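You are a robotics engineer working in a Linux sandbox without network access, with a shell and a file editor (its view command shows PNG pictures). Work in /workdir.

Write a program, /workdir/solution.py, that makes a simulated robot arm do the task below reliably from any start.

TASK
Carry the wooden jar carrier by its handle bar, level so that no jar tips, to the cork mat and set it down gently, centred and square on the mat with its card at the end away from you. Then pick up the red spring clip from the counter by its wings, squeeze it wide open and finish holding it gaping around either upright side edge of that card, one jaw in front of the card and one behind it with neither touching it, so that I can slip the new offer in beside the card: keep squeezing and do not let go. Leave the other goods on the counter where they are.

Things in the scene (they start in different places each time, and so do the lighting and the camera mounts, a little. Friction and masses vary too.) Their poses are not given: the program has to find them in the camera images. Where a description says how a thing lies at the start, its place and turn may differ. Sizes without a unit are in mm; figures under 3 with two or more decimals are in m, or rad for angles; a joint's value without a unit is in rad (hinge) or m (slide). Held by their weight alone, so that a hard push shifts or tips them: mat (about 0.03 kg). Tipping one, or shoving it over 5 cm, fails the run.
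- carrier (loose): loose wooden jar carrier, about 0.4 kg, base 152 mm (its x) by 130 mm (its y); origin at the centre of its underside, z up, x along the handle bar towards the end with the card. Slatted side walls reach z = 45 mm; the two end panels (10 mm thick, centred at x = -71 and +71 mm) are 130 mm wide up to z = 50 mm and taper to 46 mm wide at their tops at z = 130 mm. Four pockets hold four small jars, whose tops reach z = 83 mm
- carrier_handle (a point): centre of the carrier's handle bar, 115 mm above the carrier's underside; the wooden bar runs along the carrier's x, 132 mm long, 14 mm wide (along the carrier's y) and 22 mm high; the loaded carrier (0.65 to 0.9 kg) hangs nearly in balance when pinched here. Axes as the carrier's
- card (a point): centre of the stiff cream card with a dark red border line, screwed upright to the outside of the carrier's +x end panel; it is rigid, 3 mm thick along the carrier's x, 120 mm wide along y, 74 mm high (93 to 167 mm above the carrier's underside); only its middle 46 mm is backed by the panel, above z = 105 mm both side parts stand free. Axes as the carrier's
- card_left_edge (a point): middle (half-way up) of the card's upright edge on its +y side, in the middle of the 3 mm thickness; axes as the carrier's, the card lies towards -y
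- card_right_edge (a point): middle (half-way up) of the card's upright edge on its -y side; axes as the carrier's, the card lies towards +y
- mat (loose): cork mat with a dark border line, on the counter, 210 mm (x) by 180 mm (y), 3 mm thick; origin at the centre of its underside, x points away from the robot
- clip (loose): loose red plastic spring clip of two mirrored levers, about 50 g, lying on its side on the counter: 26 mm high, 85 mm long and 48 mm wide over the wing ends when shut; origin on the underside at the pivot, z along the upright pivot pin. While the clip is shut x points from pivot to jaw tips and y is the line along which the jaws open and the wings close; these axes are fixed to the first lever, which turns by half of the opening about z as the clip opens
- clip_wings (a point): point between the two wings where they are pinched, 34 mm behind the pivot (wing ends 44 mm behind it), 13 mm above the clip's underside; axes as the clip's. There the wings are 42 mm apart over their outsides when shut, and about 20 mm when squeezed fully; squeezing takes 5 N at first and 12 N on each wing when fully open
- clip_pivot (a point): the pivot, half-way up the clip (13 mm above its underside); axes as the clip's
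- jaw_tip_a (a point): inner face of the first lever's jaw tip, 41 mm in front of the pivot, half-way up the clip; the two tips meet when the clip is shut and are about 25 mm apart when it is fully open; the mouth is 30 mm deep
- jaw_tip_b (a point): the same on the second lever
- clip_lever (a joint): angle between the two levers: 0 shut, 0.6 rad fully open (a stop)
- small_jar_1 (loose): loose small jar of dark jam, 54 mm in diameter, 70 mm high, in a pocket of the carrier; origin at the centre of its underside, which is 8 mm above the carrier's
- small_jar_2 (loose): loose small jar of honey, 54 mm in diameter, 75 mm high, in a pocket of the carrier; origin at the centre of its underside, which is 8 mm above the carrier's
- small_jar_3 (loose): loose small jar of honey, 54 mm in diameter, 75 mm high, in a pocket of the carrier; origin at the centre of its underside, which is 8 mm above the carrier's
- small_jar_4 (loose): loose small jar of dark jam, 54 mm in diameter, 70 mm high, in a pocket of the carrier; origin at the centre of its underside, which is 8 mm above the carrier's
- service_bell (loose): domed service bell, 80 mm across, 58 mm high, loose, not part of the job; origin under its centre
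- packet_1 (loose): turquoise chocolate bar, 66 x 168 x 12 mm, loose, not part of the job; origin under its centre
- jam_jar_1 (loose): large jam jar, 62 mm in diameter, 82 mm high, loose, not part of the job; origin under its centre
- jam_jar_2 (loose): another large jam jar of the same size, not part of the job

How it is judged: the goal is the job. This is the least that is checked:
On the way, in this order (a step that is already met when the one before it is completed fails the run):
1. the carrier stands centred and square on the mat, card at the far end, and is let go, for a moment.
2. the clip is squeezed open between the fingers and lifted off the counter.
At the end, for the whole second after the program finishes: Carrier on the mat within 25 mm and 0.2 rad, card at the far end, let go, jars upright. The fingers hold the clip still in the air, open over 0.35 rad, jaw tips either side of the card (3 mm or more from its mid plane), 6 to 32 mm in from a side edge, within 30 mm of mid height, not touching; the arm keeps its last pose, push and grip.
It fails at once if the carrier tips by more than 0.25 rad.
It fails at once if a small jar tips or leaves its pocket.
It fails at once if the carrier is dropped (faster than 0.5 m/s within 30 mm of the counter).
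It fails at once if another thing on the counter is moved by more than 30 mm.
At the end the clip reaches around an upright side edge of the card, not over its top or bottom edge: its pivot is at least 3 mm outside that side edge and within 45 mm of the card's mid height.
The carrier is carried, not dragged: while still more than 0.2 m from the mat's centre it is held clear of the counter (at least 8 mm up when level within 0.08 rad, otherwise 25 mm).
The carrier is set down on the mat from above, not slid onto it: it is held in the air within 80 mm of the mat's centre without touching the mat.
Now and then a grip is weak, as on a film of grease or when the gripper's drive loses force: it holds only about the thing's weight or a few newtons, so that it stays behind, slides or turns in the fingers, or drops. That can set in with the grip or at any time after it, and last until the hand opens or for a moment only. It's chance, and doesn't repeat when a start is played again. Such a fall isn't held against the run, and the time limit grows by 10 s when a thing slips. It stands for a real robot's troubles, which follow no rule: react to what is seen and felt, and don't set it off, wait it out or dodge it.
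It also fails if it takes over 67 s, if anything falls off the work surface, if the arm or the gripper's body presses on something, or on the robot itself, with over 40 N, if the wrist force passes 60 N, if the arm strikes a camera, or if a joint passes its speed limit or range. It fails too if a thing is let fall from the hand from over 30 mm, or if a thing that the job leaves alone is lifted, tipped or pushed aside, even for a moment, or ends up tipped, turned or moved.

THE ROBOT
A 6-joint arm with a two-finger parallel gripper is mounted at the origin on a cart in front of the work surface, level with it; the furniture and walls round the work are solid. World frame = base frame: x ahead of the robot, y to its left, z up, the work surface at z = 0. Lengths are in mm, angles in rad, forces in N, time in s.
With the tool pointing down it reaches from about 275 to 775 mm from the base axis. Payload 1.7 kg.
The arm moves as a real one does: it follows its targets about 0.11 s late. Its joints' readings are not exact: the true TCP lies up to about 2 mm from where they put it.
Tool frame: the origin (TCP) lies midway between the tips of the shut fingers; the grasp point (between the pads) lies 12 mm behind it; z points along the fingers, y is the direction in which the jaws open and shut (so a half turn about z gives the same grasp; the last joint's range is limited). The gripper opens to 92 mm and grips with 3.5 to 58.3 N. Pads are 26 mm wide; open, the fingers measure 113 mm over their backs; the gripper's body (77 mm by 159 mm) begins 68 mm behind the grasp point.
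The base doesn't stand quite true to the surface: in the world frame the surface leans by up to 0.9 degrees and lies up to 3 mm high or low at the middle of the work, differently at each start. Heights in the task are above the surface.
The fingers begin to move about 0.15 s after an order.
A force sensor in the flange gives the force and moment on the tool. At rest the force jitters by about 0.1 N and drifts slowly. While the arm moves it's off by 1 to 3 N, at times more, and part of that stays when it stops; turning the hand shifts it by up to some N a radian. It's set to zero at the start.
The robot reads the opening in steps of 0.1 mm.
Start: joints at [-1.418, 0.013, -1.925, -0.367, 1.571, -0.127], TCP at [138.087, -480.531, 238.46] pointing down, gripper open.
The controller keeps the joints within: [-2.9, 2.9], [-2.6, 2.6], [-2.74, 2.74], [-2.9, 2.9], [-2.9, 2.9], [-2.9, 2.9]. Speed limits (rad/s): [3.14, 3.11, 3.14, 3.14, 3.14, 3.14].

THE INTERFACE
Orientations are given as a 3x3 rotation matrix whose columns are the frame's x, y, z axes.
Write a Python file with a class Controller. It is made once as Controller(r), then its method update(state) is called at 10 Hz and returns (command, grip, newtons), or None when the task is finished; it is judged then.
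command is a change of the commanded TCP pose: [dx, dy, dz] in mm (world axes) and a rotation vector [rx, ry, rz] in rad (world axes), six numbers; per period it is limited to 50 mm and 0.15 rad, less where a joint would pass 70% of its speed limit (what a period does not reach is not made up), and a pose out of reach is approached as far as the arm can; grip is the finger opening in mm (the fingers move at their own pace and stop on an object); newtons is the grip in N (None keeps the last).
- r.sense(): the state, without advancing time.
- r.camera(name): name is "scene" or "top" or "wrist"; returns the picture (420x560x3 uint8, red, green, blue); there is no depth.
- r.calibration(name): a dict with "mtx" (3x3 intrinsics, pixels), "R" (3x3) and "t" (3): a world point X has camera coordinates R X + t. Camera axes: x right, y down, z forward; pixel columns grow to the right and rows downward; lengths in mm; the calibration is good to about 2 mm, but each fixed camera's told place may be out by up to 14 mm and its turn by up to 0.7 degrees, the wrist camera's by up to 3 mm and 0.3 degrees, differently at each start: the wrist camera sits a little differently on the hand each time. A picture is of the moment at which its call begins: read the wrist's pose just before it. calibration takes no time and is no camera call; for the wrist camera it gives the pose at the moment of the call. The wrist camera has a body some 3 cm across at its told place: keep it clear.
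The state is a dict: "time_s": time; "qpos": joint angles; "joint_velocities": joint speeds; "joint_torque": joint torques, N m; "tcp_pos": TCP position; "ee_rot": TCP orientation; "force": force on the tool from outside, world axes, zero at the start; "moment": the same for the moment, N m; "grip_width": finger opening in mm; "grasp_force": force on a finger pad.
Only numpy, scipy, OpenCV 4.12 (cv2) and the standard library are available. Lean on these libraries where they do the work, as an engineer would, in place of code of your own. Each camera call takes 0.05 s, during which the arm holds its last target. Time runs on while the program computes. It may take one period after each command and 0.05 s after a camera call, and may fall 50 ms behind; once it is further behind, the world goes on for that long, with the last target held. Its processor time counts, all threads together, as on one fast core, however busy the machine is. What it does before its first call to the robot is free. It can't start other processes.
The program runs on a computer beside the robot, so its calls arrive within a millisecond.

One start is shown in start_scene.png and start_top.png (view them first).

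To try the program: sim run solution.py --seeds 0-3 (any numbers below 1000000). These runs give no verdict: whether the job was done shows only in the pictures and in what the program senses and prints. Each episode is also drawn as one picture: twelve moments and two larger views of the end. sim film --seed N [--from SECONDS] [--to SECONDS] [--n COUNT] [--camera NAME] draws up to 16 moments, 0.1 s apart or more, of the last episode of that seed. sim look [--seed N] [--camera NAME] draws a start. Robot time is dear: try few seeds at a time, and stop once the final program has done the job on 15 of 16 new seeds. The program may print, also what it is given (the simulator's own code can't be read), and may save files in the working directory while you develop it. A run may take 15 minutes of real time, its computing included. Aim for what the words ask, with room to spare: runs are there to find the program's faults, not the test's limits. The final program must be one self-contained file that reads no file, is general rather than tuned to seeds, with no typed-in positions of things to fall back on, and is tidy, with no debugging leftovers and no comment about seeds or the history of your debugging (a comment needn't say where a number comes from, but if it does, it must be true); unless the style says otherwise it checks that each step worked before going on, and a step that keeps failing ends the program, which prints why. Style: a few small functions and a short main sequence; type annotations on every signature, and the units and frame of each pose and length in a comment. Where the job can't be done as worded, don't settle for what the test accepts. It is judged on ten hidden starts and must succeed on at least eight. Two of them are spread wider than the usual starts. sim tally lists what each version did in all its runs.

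View /workdir/start_scene.png

View /workdir/start_top.png

```bash
cd /workdir; ls -la; sim --help; nproc; python3 -c "import cv2, scipy; print(cv2.__version__, scipy.__version__)"
```

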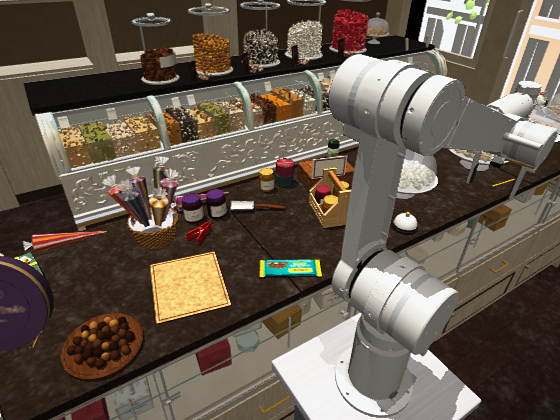

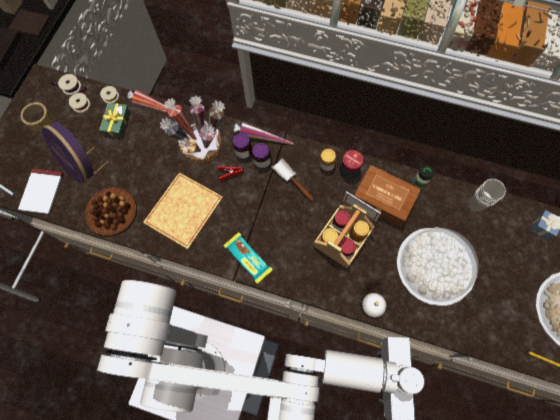

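```text
total 852
drwxr-xr-x  3 agent agent   4096 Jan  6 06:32 .
drwxr-xr-x 23 root  root    4096 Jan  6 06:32 ..
drwxr-xr-x  2 agent agent   4096 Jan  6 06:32 pics
-rw-r--r--  1 agent agent 423549 Jan  1  1970 start_scene.png
-rw-r--r--  1 agent agent 432106 Jan  1  1970 start_top.png
usage: sim [-h] {run,look,film,tally} ...

positional arguments:
  {run,look,film,tally}

options:
  -h, --help            show this help message and exit
4
4.12.0 1.16.1
```

```bash
cd /workdir; sim run --help; sim look --help; sim film --help; for s in 1 2 3 4 5 6; do sim look --seed $s --camera top; done; sim look --seed 1 --camera wrist; ls pics; python3 -c "import matplotlib; print('mpl')"; python3 -c "import mujoco"
```

```text
usage: sim run [-h] [--seeds SEEDS] [--film] program

positional arguments:
  program

options:
  -h, --help     show this help message and exit
  --seeds SEEDS
  --film
usage: sim look [-h] [--seed SEED] [--camera CAMERA]

options:
  -h, --help       show this help message and exit
  --seed SEED
  --camera CAMERA
usage: sim film [-h] [--seed SEED] [--from START] [--to STOP] [--n N]
                [--camera CAMERA]

options:
  -h, --help       show this help message and exit
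  --seed SEED
  --from START
  --to STOP
  --n N
  --camera CAMERA
picture: /workdir/pics/look_1.png
picture: /workdir/pics/look_2.png
picture: /workdir/pics/look_3.png
picture: /workdir/pics/look_4.png
picture: /workdir/pics/look_5.png
picture: /workdir/pics/look_6.png
picture: /workdir/pics/look_7.png
look_1.png
look_2.png
look_3.png
look_4.png
look_5.png
look_6.png
look_7.png
Traceback (most recent call last):
  File "<string>", line 1, in <module>
    import matplotlib; print('mpl')
    ^^^^^^^^^^^^^^^^^
ModuleNotFoundError: No module named 'matplotlib'
```

```bash
cd /workdir; python3 -c "
import cv2,numpy as np
I=[cv2.imread(f'pics/look_{i}.png') for i in range(1,8)]
print([i.shape for i in I])
I=[cv2.resize(i,(840,630)) for i in I]
cv2.imwrite('m.png',np.vstack([np.hstack(I[0:2]),np.hstack(I[2:4]),np.hstack(I[4:6])]))"
```

View /workdir/m.png

View /workdir/pics/look_7.png

```text
[(420, 560, 3), (420, 560, 3), (420, 560, 3), (420, 560, 3), (420, 560, 3), (420, 560, 3), (420, 560, 3)]
```

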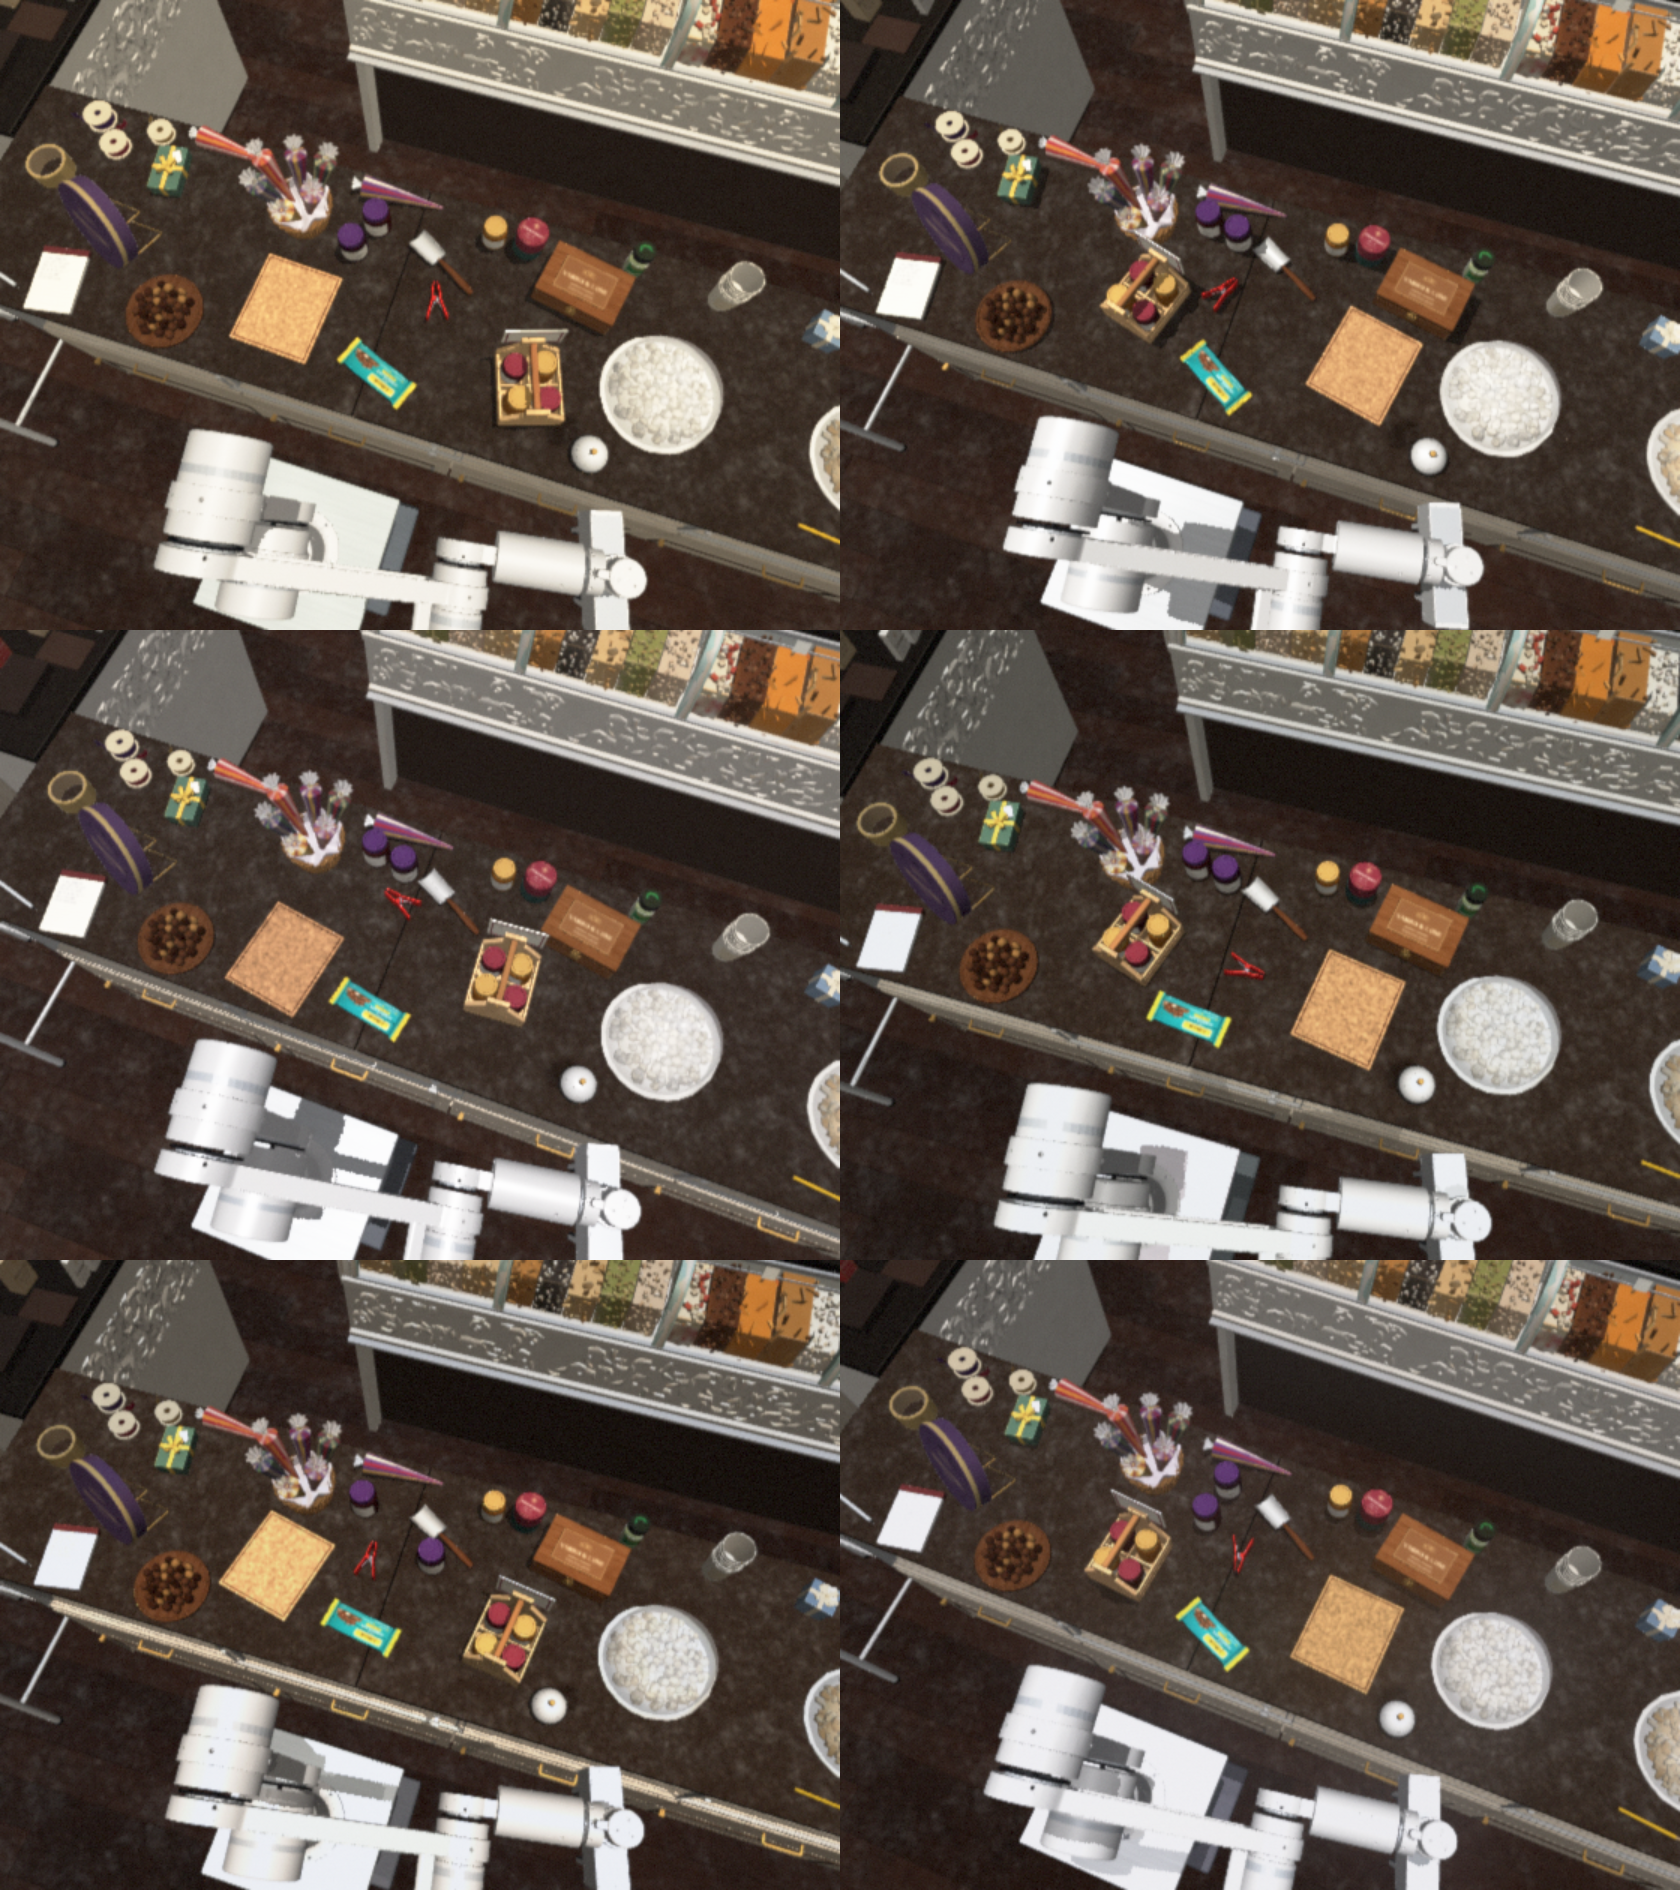

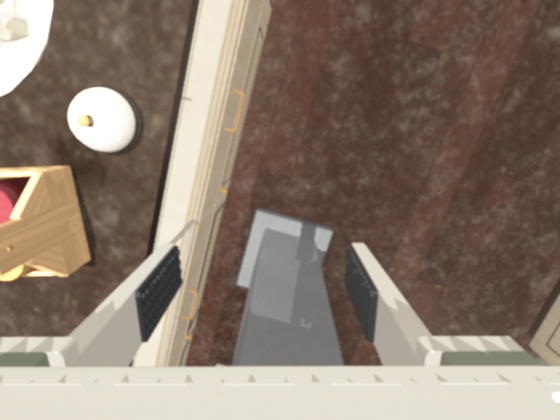

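```bash
cd /workdir; mkdir -p d; cat > p0.py <<'E'
import numpy as np, cv2, pickle, time
np.set_printoptions(precision=4,suppress=True,linewidth=150)
class Controller:
    def __init__(s,r):
        s.r=r; st=r.sense(); print(st)
        D={'st':st}
        for n in('top','scene','wrist'):
            c=r.calibration(n); D[n]=(c,r.camera(n))
            R=np.array(c['R']);t=np.array(c['t']);print(n,c['mtx'],R,-R.T@t,sep='\n')
        E=np.array(st['ee_rot']);print('cam in tool',E.T@(-R.T@t-st['tcp_pos']),E.T@R.T)
        pickle.dump(D,open(f'/workdir/d/start_{time.time():.3f}.pkl','wb'))
    def update(s,st): return None
E
sim run p0.py --seeds 1; ls d
```

```text
seed 1: ran (1.45 s)
  peaks (forces smoothed over 0.04 s; joint_speed as a share of its limit): {'wrist_N': 0.04, 'joint_speed': 0.0}
  printed:
    {'time_s': 0.0, 'qpos': array([-1.4178,  0.0133, -1.926 , -0.3672,  1.5708, -0.1268]), 'joint_velocities': array([-0.0005,  0.0005, -0.0027, -0.0001,  0.0027,  0.0017]), 'joint_torque': array([  0.1859, -17.2396,  15.5183,  -3.1869,   0.0295,   0.0187]), 'tcp_pos': array([ 138.0506, -480.2937,  237.9568]), 'ee_rot': array([[ 0.2761, -0.9611, -0.0002],
           [-0.9611, -0.2761,  0.0013],
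           [-0.0013, -0.0002, -1.    ]]), 'force': array([0., 0., 0.]), 'moment': array([0.0059, 0.004 , 0.0022]), 'grasp_force': 0.0, 'grip_width': 91.908}
    top
    [[426.5159   0.     284.5481]
     [  0.     426.5159 209.8188]
     [  0.       0.       1.    ]]
    [[ 0.3009 -0.9535 -0.0185]
     [-0.9088 -0.2808 -0.3085]
     [ 0.289   0.1097 -0.951 ]]
    [ 122.9647 -231.8851 1333.4568]
    scene
    [[388.589    0.     282.2734]
     [  0.     388.589  207.4398]
     [  0.       0.       1.    ]]
    [[-0.5391 -0.8422 -0.0009]
     [-0.4998  0.3208 -0.8045]
     [ 0.6779 -0.4333 -0.5939]]
    [-230.118   419.6751  773.9492]
    wrist
    [[313.9562   0.     281.1808]
     [  0.     313.9562 207.7783]
     [  0.       0.       1.    ]]
    [[-0.961  -0.2766  0.0004]
     [-0.2655  0.923   0.2785]
     [-0.0773  0.2675 -0.9604]]
    [ 152.8637 -557.1922  399.6347]
    cam in tool [  77.7921    6.9703 -161.7787] [[ 0.0004 -0.9608 -0.2773]
     [ 1.      0.0003  0.0006]
     [-0.0005 -0.2773  0.9608]]
1 run
start_1799217225.146.pkl
```

```bash
cd /workdir; cat > u.py <<'E'
import numpy as np, cv2, pickle, glob
def ortho(c,im,z=0,x=(150,900),y=(-550,550),s=1.0):
    X,Y=np.meshgrid(np.arange(x[1],x[0],-s),np.arange(y[1],y[0],-s),indexing='ij')
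    P=np.stack([X,Y,np.full_like(X,z)],-1)@np.array(c['R']).T+c['t']
    p=P@np.array(c['mtx']).T
    return cv2.remap(im,(p[...,0]/p[...,2]).astype('f4'),(p[...,1]/p[...,2]).astype('f4'),cv2.INTER_CUBIC)
def grid(o,x=(150,900),y=(-550,550),s=1.0):
    o=o.copy()
    for a in range(200,x[1],100): r=int((x[1]-a)/s); cv2.line(o,(0,r),(9999,r),(0,120,0),1); cv2.putText(o,str(a),(0,r),0,.5,(255,255,255))
    for b in range(-500,y[1],100): r=int((y[1]-b)/s); cv2.line(o,(r,0),(r,9999),(0,120,0),1); cv2.putText(o,str(b),(r,15),0,.5,(255,255,255))
    return o
def save(n,im): cv2.imwrite(n,im[...,::-1])
def tile(I,n):
    I=list(I)
    while len(I)%n: I.append(np.zeros_like(I[0]))
    return np.vstack([np.hstack(I[i:i+n]) for i in range(0,len(I),n)])
E
python3 -c "
from u import *
D=pickle.load(open(glob.glob('d/start*')[0],'rb'))
save('m.png',np.vstack([grid(ortho(*D['top'],s=1.)),grid(ortho(*D['scene']))]))"
```

View /workdir/m.png

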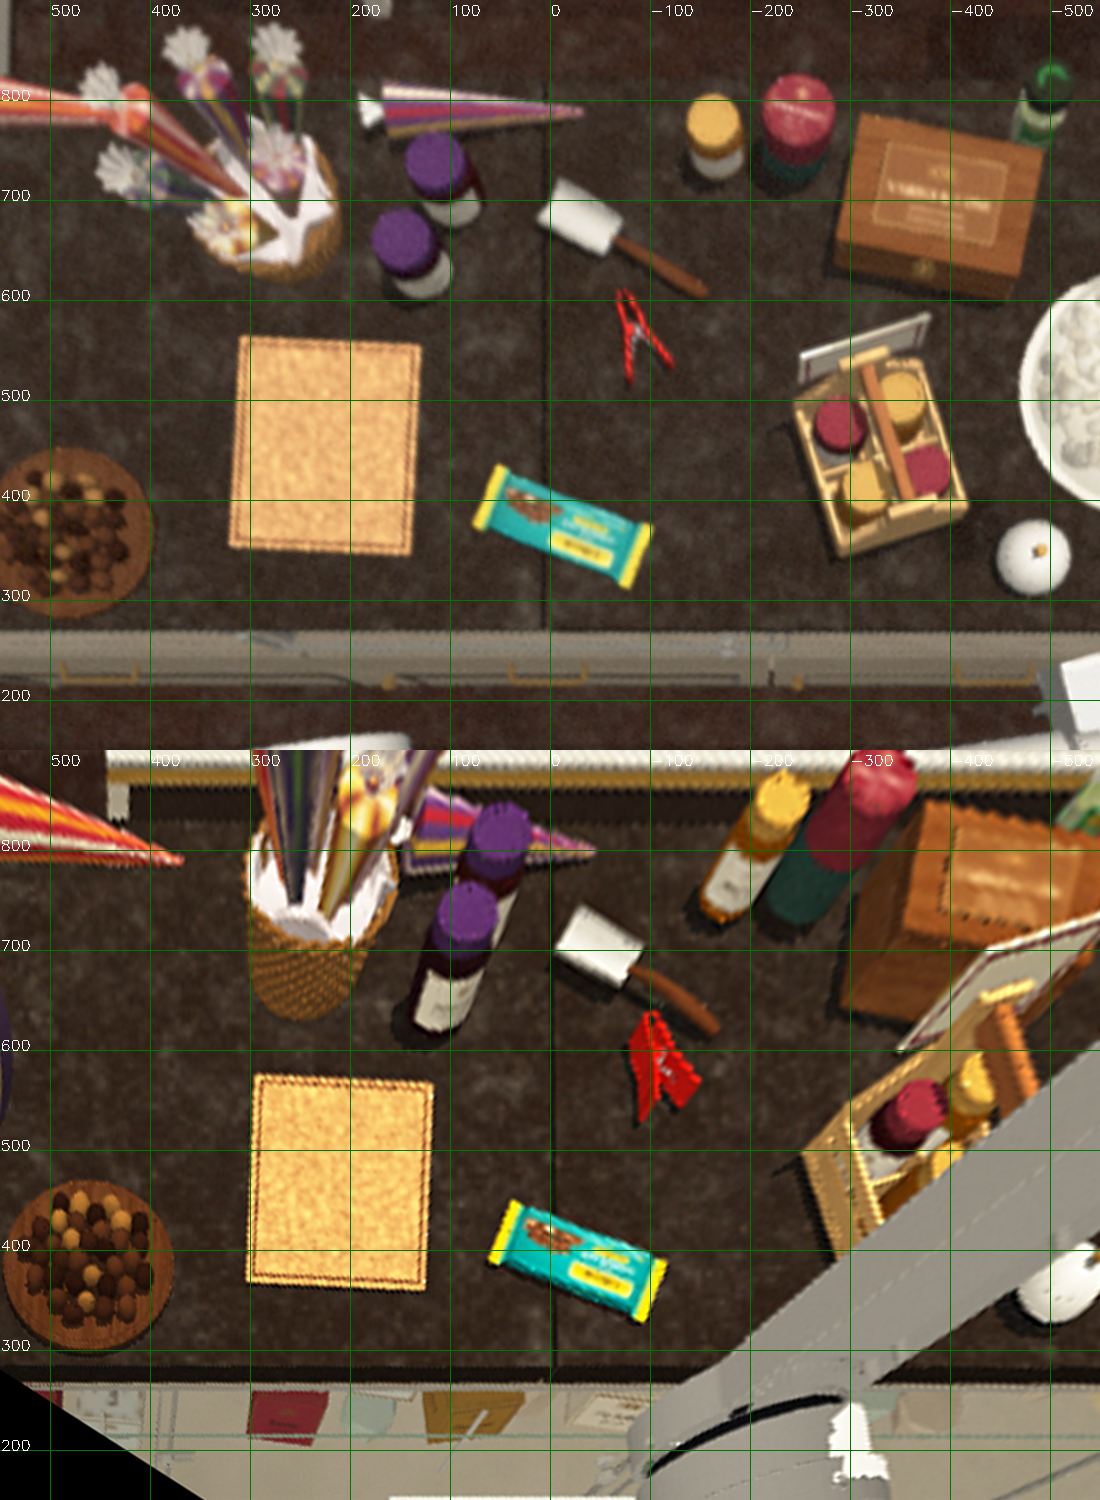

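```bash
cd /workdir; rm d/*; cat > p0.py <<'E'
import pickle, time, hashlib
class Controller:
    def __init__(s,r):
        D={'st':r.sense()}
        for n in('top','scene','wrist'):
            D[n]=(r.calibration(n),r.camera(n))
        h=hashlib.md5(D['top'][0]['t'].tobytes()).hexdigest()[:6]; print(h)
        pickle.dump(D,open(f'/workdir/d/start_{h}.pkl','wb'))
    def update(s,st): return None
E
sim run p0.py --seeds 0-19 > start.log; grep -v peaks start.log | tr '\n' ' '; python3 -c "
from u import *
import re,os
for s,h in re.findall(r'seed (\d+):.*?printed:\s+(\w+)',open('start.log').read(),re.S): os.rename(f'd/start_{h}.pkl',f'd/s{int(s):03d}.pkl')
I=[]
for f in sorted(glob.glob('d/s0*')):
    D=pickle.load(open(f,'rb')); I.append(ortho(*D['top'],s=2.,x=(250,800),y=(-500,450)))
save('m.png',tile(I,4))"
```

View /workdir/m.png

```text
seed 0: ran (1.45 s)   printed:     9c7046 seed 1: ran (1.45 s)   printed:     81f1ec seed 2: ran (1.45 s)   printed:     711953 seed 3: ran (1.45 s)   printed:     98931f seed 4: ran (1.45 s)   printed:     61806b seed 5: ran (1.45 s)   printed:     b94302 seed 6: ran (1.45 s)   printed:     964751 seed 7: ran (1.45 s)   printed:     c199e7 seed 8: ran (1.45 s)   printed:     4c7acc seed 9: ran (1.45 s)   printed:     bb0aa9 seed 10: ran (1.45 s)   printed:     c3bc18 seed 11: ran (1.45 s)   printed:     a49ac0 seed 12: ran (1.45 s)   printed:     becac4 seed 13: ran (1.45 s)   printed:     df8525 seed 14: ran (1.45 s)   printed:     abde12 seed 15: ran (1.45 s)   printed:     8e0bf9 seed 16: ran (1.45 s)   printed:     ce469c seed 17: ran (1.45 s)   printed:     3f4849 seed 18: ran (1.45 s)   printed:     9efea8 seed 19: ran (1.45 s)   printed:     618632 20 run
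```

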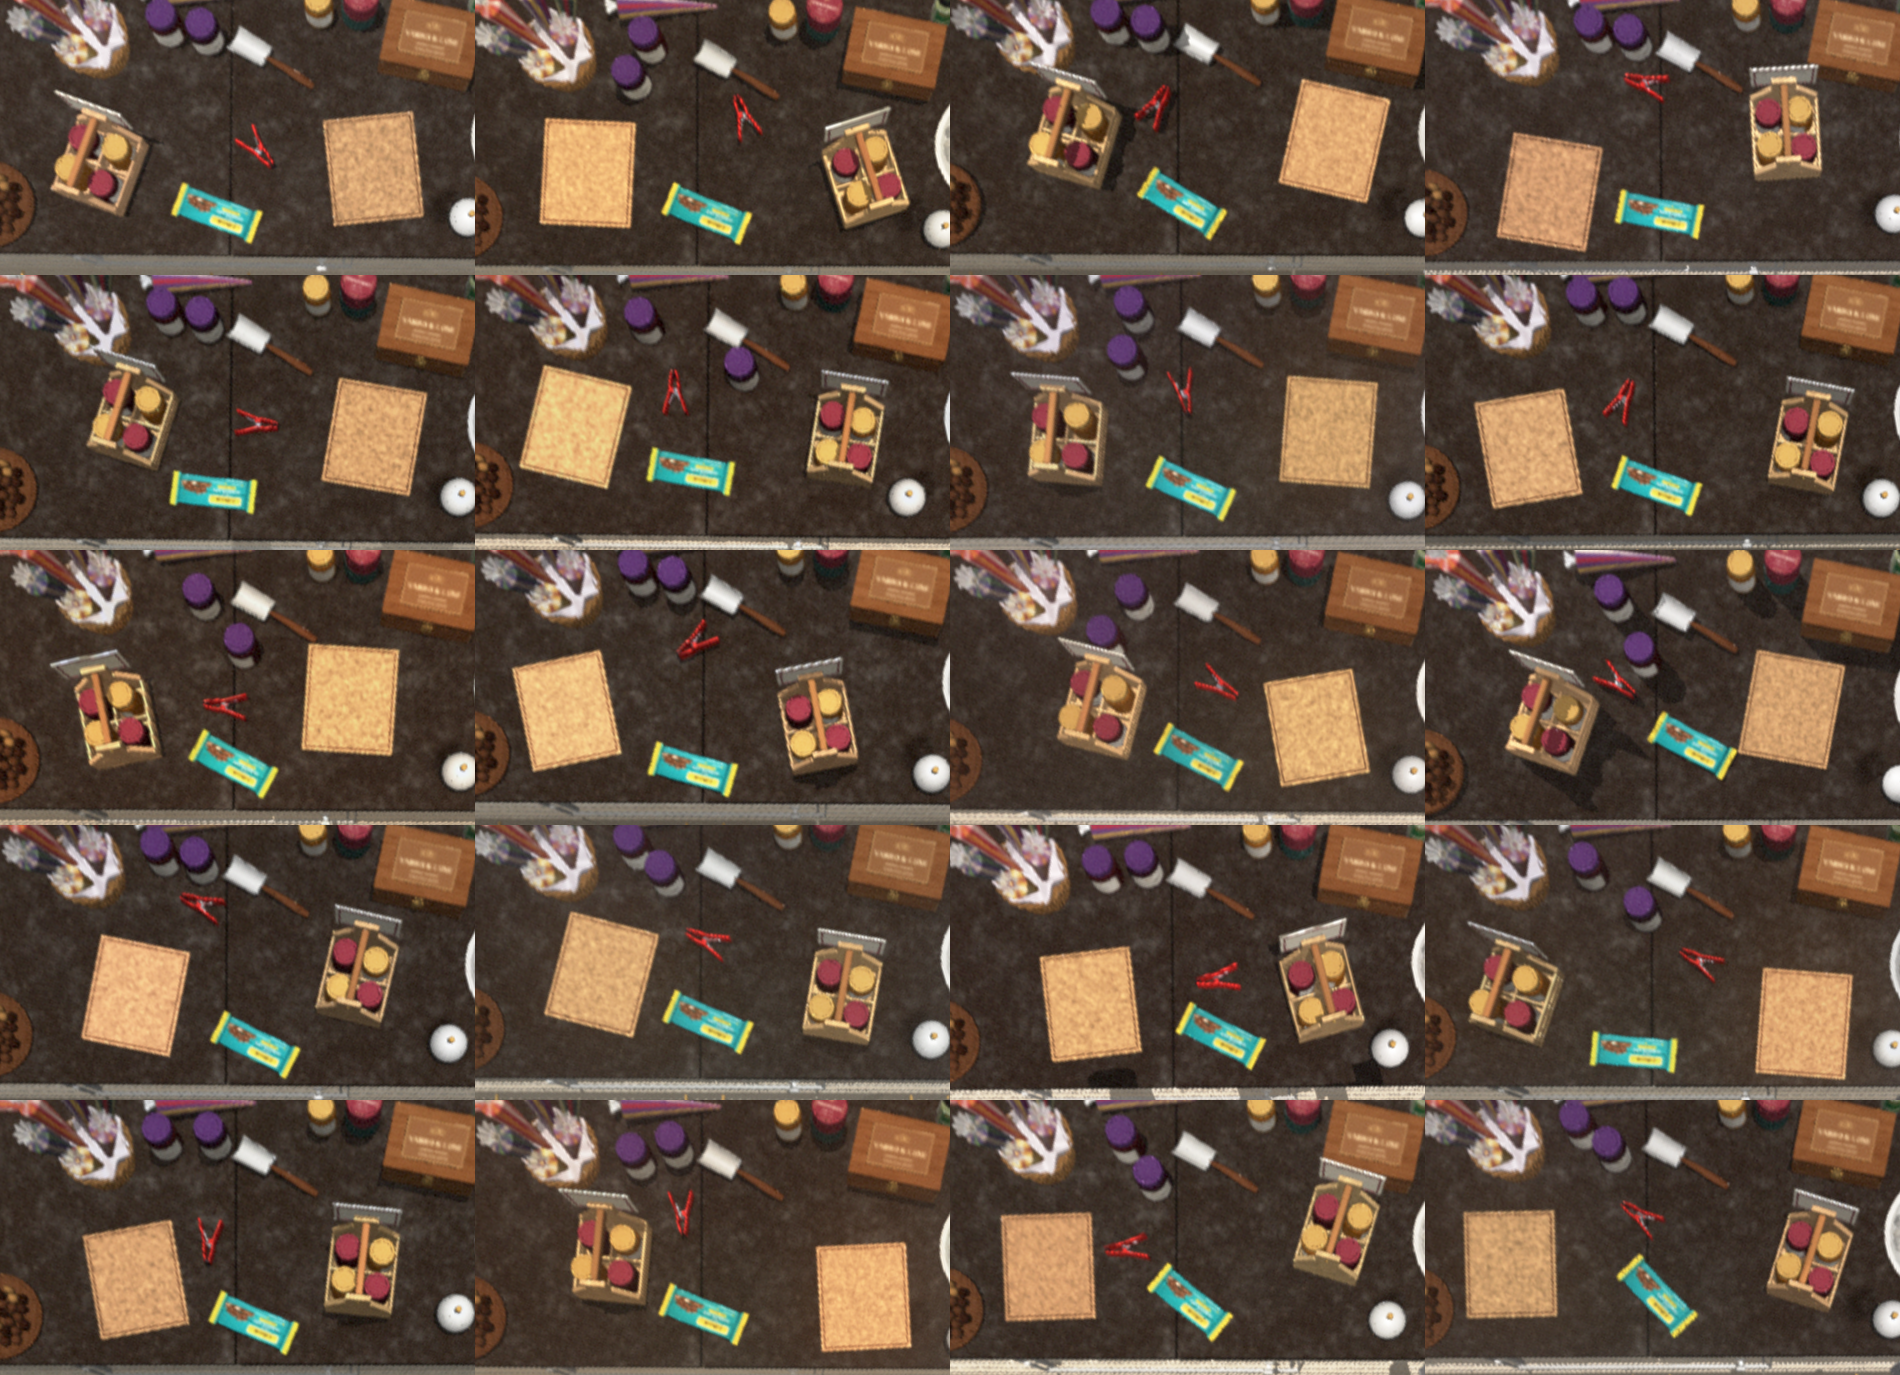

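```bash
cd /workdir; cat > c0.py <<'E'
from u import *
I=[]
for s in (0,5,11,14):
    D=pickle.load(open(f'd/s{s:03d}.pkl','rb')); o=ortho(*D['top'],s=2.,x=(250,800),y=(-500,450))
    h=cv2.cvtColor(o,cv2.COLOR_RGB2HSV)
    H=((h[...,0].astype(int)+20)%180*5).clip(0,255).astype('u1')
    I+=[o,cv2.applyColorMap(H,cv2.COLORMAP_JET)[...,::-1],cv2.applyColorMap(h[...,1],cv2.COLORMAP_JET)[...,::-1],cv2.applyColorMap(h[...,2],cv2.COLORMAP_JET)[...,::-1]]
    if s==0:
        for n,p in dict(mat=(375,170),red=(102,184),yel=(117,150),handle=(85,140),box=(420,40),clip=(258,152),table=(200,120)).items(): print(n,o[p[1],p[0]],h[p[1],p[0]])
save('m.png',tile(I,4))
E
python3 c0.py
```

View /workdir/m.png

```text
mat [219 165 117] [ 14 119 219]
red [163  65  77] [176 153 163]
yel [234 190 106] [ 20 140 234]
handle [221 150  95] [ 13 145 221]
box [168 115  75] [ 13 141 168]
clip [192 178 182] [171  19 192]
table [64 51 45] [ 9 76 64]
```

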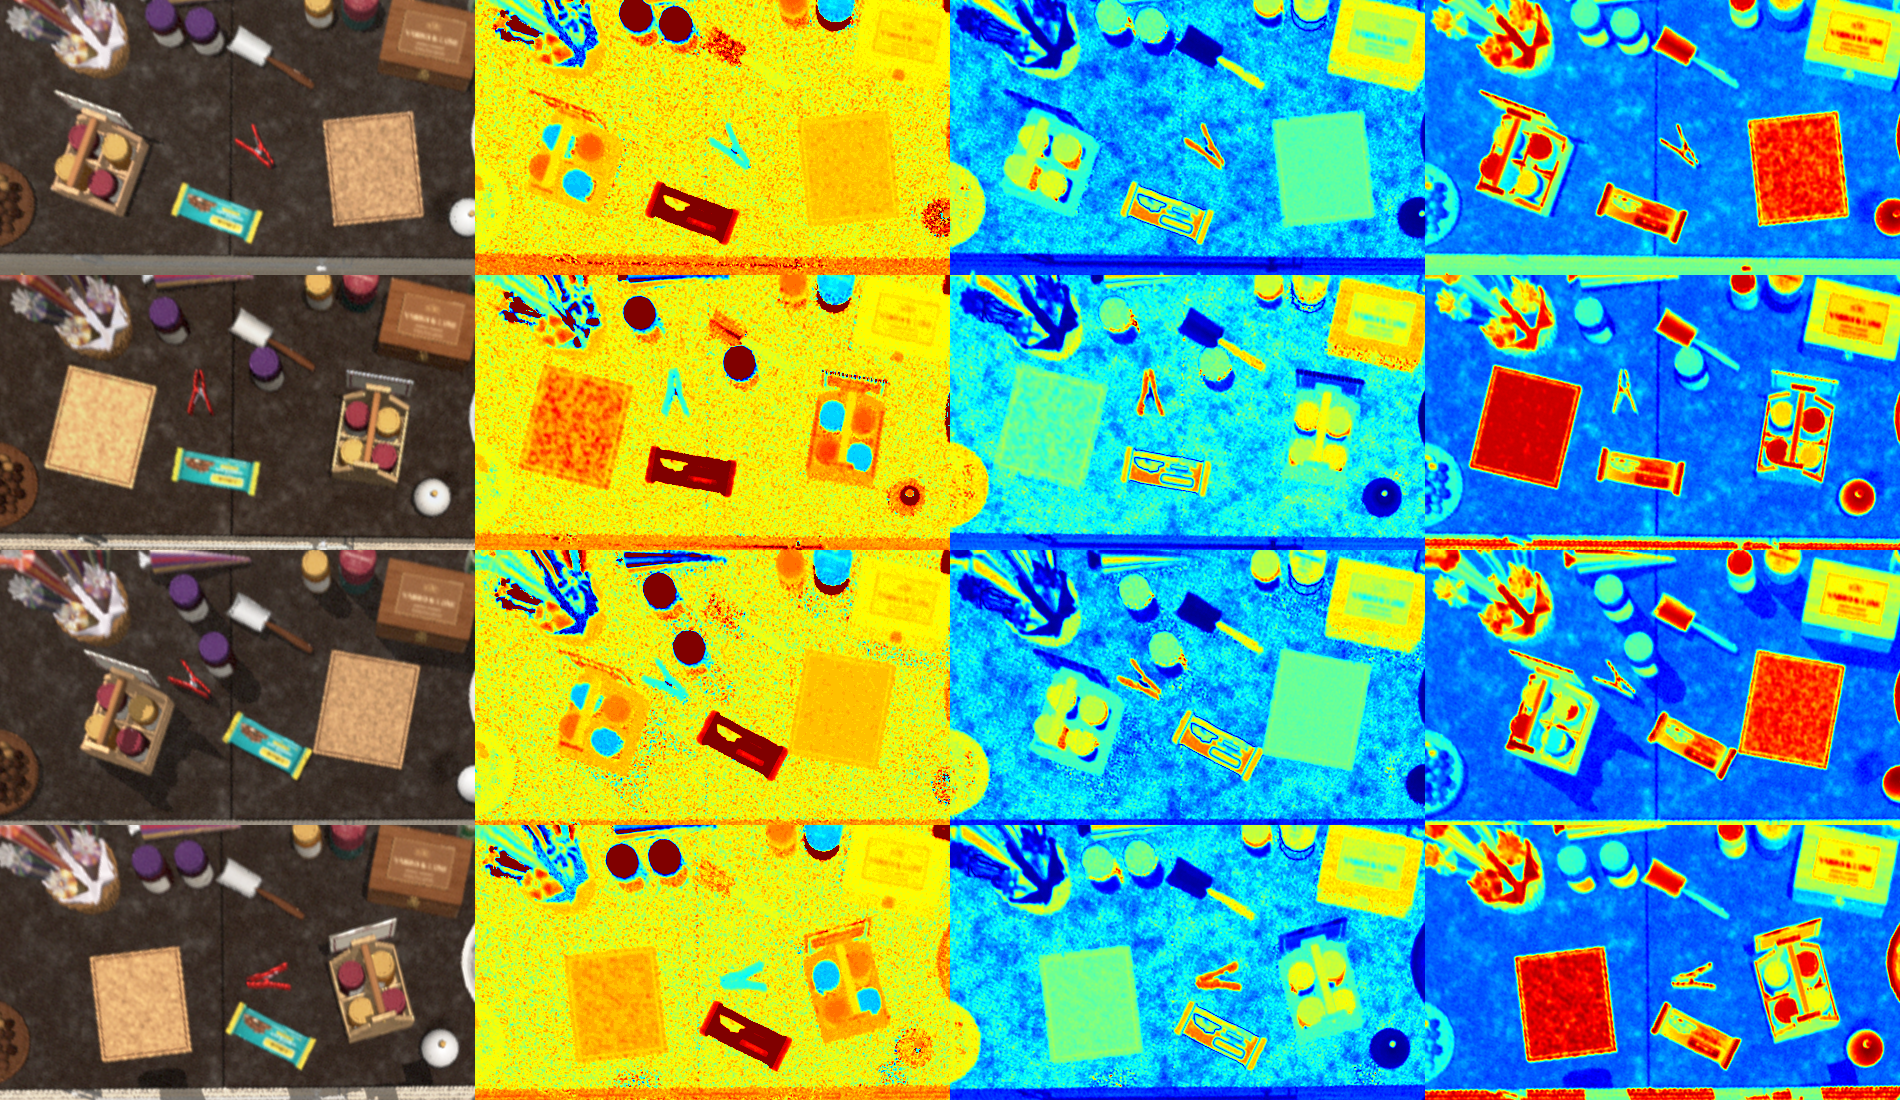

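```bash
cd /workdir; cat > c1.py <<'E'
from u import *
import itertools
def blobs(mask,x1,y1,s):
    out=[]
    for c in cv2.findContours(mask,cv2.RETR_EXTERNAL,cv2.CHAIN_APPROX_NONE)[0]:
        p=(np.array([x1,y1])-s*c[:,0,::-1]).astype('f4')
        (cx,cy),(a,b),an=cv2.minAreaRect(p); an=np.radians(an)
        if a<b: a,b,an=b,a,an+np.pi/2
        out.append((np.array([cx,cy]),a,b,(an+np.pi/2)%np.pi-np.pi/2,cv2.contourArea(p)))
    return out
def hsv(o):
    h=cv2.cvtColor(o,cv2.COLOR_RGB2HSV).astype(int); return (h[...,0]+90)%180-90,h[...,1],h[...,2]
K=lambda n:cv2.getStructuringElement(cv2.MORPH_ELLIPSE,(n,n))
def coarse(c,im):
    A=dict(x=(250,750),y=(-550,550),s=2.)
    H,S,V=hsv(ortho(c,im,3,**A))
    m=cv2.morphologyEx(((H>10)&(H<23)&(S>70)&(S<160)&(V>130)).astype('u1'),cv2.MORPH_OPEN,K(11))
    mat=min(blobs(m,750,550,2),key=lambda b:abs(b[1]-210)+abs(b[2]-180)+abs(b[4]-37800)/200)
    H,S,V=hsv(ortho(c,im,20,**A))
    m=cv2.morphologyEx(((H>-4)&(H<5)&(S>150)&(V>70)).astype('u1'),cv2.MORPH_CLOSE,K(7))
    clip=min(blobs(m,750,550,2),key=lambda b:abs(b[1]-85)+abs(b[2]-48))
    H,S,V=hsv(ortho(c,im,78,**A))
    m=cv2.morphologyEx(((H>-11)&(H<-1)&(S>110)).astype('u1'),cv2.MORPH_OPEN,K(5))
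    L=[b for b in blobs(m,750,550,2) if 35<b[1]<70]
    a,b=min(itertools.combinations(L,2),key=lambda p:abs(np.linalg.norm(p[0][0]-p[1][0])-95))
    d=a[0]-b[0]; d=d*np.sign(d[0]+d[1])
    return mat,clip,((a[0]+b[0])/2,np.linalg.norm(d),np.arctan2(d[1],d[0]),len(L))
if __name__=='__main__':
  np.set_printoptions(precision=1,suppress=True)
  for f in sorted(glob.glob('d/s0*')):
    D=pickle.load(open(f,'rb'))
    mat,clip,car=coarse(*D['top'])
    c=D['wrist'][0];E=D['st']['ee_rot']
    print(f,mat[0],np.round(mat[1:3]),round(mat[3],2),'|',clip[0],np.round(clip[1:3]),'|',car[0],round(car[1]),round(car[2],2),car[3],E.T@(-c['R'].T@c['t']-D['st']['tcp_pos']))
E
python3 c1.py
```

```text
d/s000.pkl [ 462.9 -295.8] [213. 182.] 0.11 | [497.  -68.3] [90. 50.] | [459.7 243.2] 106 0.5 3 [  77.8    7.  -161.7]
d/s001.pkl [453.9 224.3] [213. 183.] -0.05 | [561.1 -89.3] [90. 50.] | [ 433.7 -328.7] 95 1.1 4 [  77.8    7.  -161.8]
d/s002.pkl [ 518.  -318.1] [214. 183.] -0.23 | [583.6  35.1] [88. 55.] | [512.6 193.6] 105 0.56 3 [  77.8    7.  -161.8]
d/s003.pkl [415.8 200.5] [212. 182.] -0.17 | [625.6   5.3] [88. 56.] | [ 515.  -270.5] 93 0.81 3 [  77.8    7.  -161.8]
d/s004.pkl [ 476.6 -297.4] [210. 180.] -0.17 | [498.4 -65.3] [83. 52.] | [499.4 178.6] 101 0.51 4 [  77.8    7.  -161.8]
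d/s005.pkl [496.3 248.8] [212. 183.] -0.24 | [554.9  54.5] [92. 50.] | [ 455.5 -289. ] 95 0.58 3 [  77.8    7.  -161.8]
d/s006.pkl [ 486.1 -306. ] [213. 182.] -0.08 | [560.5 -19.1] [89. 50.] | [457.  208.5] 100 0.74 3 [  77.8    6.9 -161.8]
d/s007.pkl [453.4 242.9] [216. 183.] 0.17 | [542.2  59.2] [90. 52.] | [ 443. -313.] 94 0.56 3 [  77.8    7.  -161.8]
d/s008.pkl [ 500.7 -249.8] [214. 182.] -0.07 | [484.6  -2.3] [85. 54.] | [444.2 204.4] 100 0.99 3 [  77.8    7.  -161.8]
d/s009.pkl [478.5 266. ] [212. 182.] 0.2 | [607.7   5.3] [83. 55.] | [ 433. -236.] 90 0.96 3 [  77.8    7.  -161.8]
d/s010.pkl [ 444.9 -282.5] [213. 182.] 0.17 | [525.1 -89. ] [86. 52.] | [469.8 141.4] 100 0.58 3 [  77.8    7.  -161.8]
d/s011.pkl [ 481.3 -282.2] [211. 181.] -0.18 | [527.  67.] [91. 48.] | [442.3 190.7] 101 0.51 3 [  77.8    7.  -161.8]
d/s012.pkl [458.8 178.8] [214. 182.] -0.2 | [639.3  38.5] [91. 50.] | [ 477.8 -261.8] 93 0.54 3 [  77.8    7.  -161.8]
d/s013.pkl [501.3 196.2] [215. 184.] -0.25 | [561.9 -16.2] [89. 53.] | [ 443.4 -283. ] 94 0.57 2 [  77.8    7.  -161.8]
d/s014.pkl [441.2 168.6] [214. 182.] 0.12 | [494.  -89.1] [89. 56.] | [ 450.9 -290.9] 95 1.04 3 [  77.8    7.  -161.8]
d/s015.pkl [ 402.9 -307.1] [212. 181.] -0.07 | [ 522. -102.] [88. 52.] | [570.5 -10.5] 592 2.17 2 [  77.8    7.  -161.8]
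d/s016.pkl [440.5 177.6] [212. 181.] 0.18 | [516.2  21.3] [91. 50.] | [ 444.  -271.3] 92 0.66 3 [  77.8    7.  -161.8]
Traceback (most recent call last):
  File "/workdir/c1.py", line 32, in <module>
    mat,clip,car=coarse(*D['top'])
                 ~~~~~~^^^^^^^^^^^
  File "/workdir/c1.py", line 25, in coarse
    a,b=min(itertools.combinations(L,2),key=lambda p:abs(np.linalg.norm(p[0][0]-p[1][0])-95))
        ~~~^^^^^^^^^^^^^^^^^^^^^^^^^^^^^^^^^^^^^^^^^^^^^^^^^^^^^^^^^^^^^^^^^^^^^^^^^^^^^^^^^^
ValueError: min() iterable argument is empty
```

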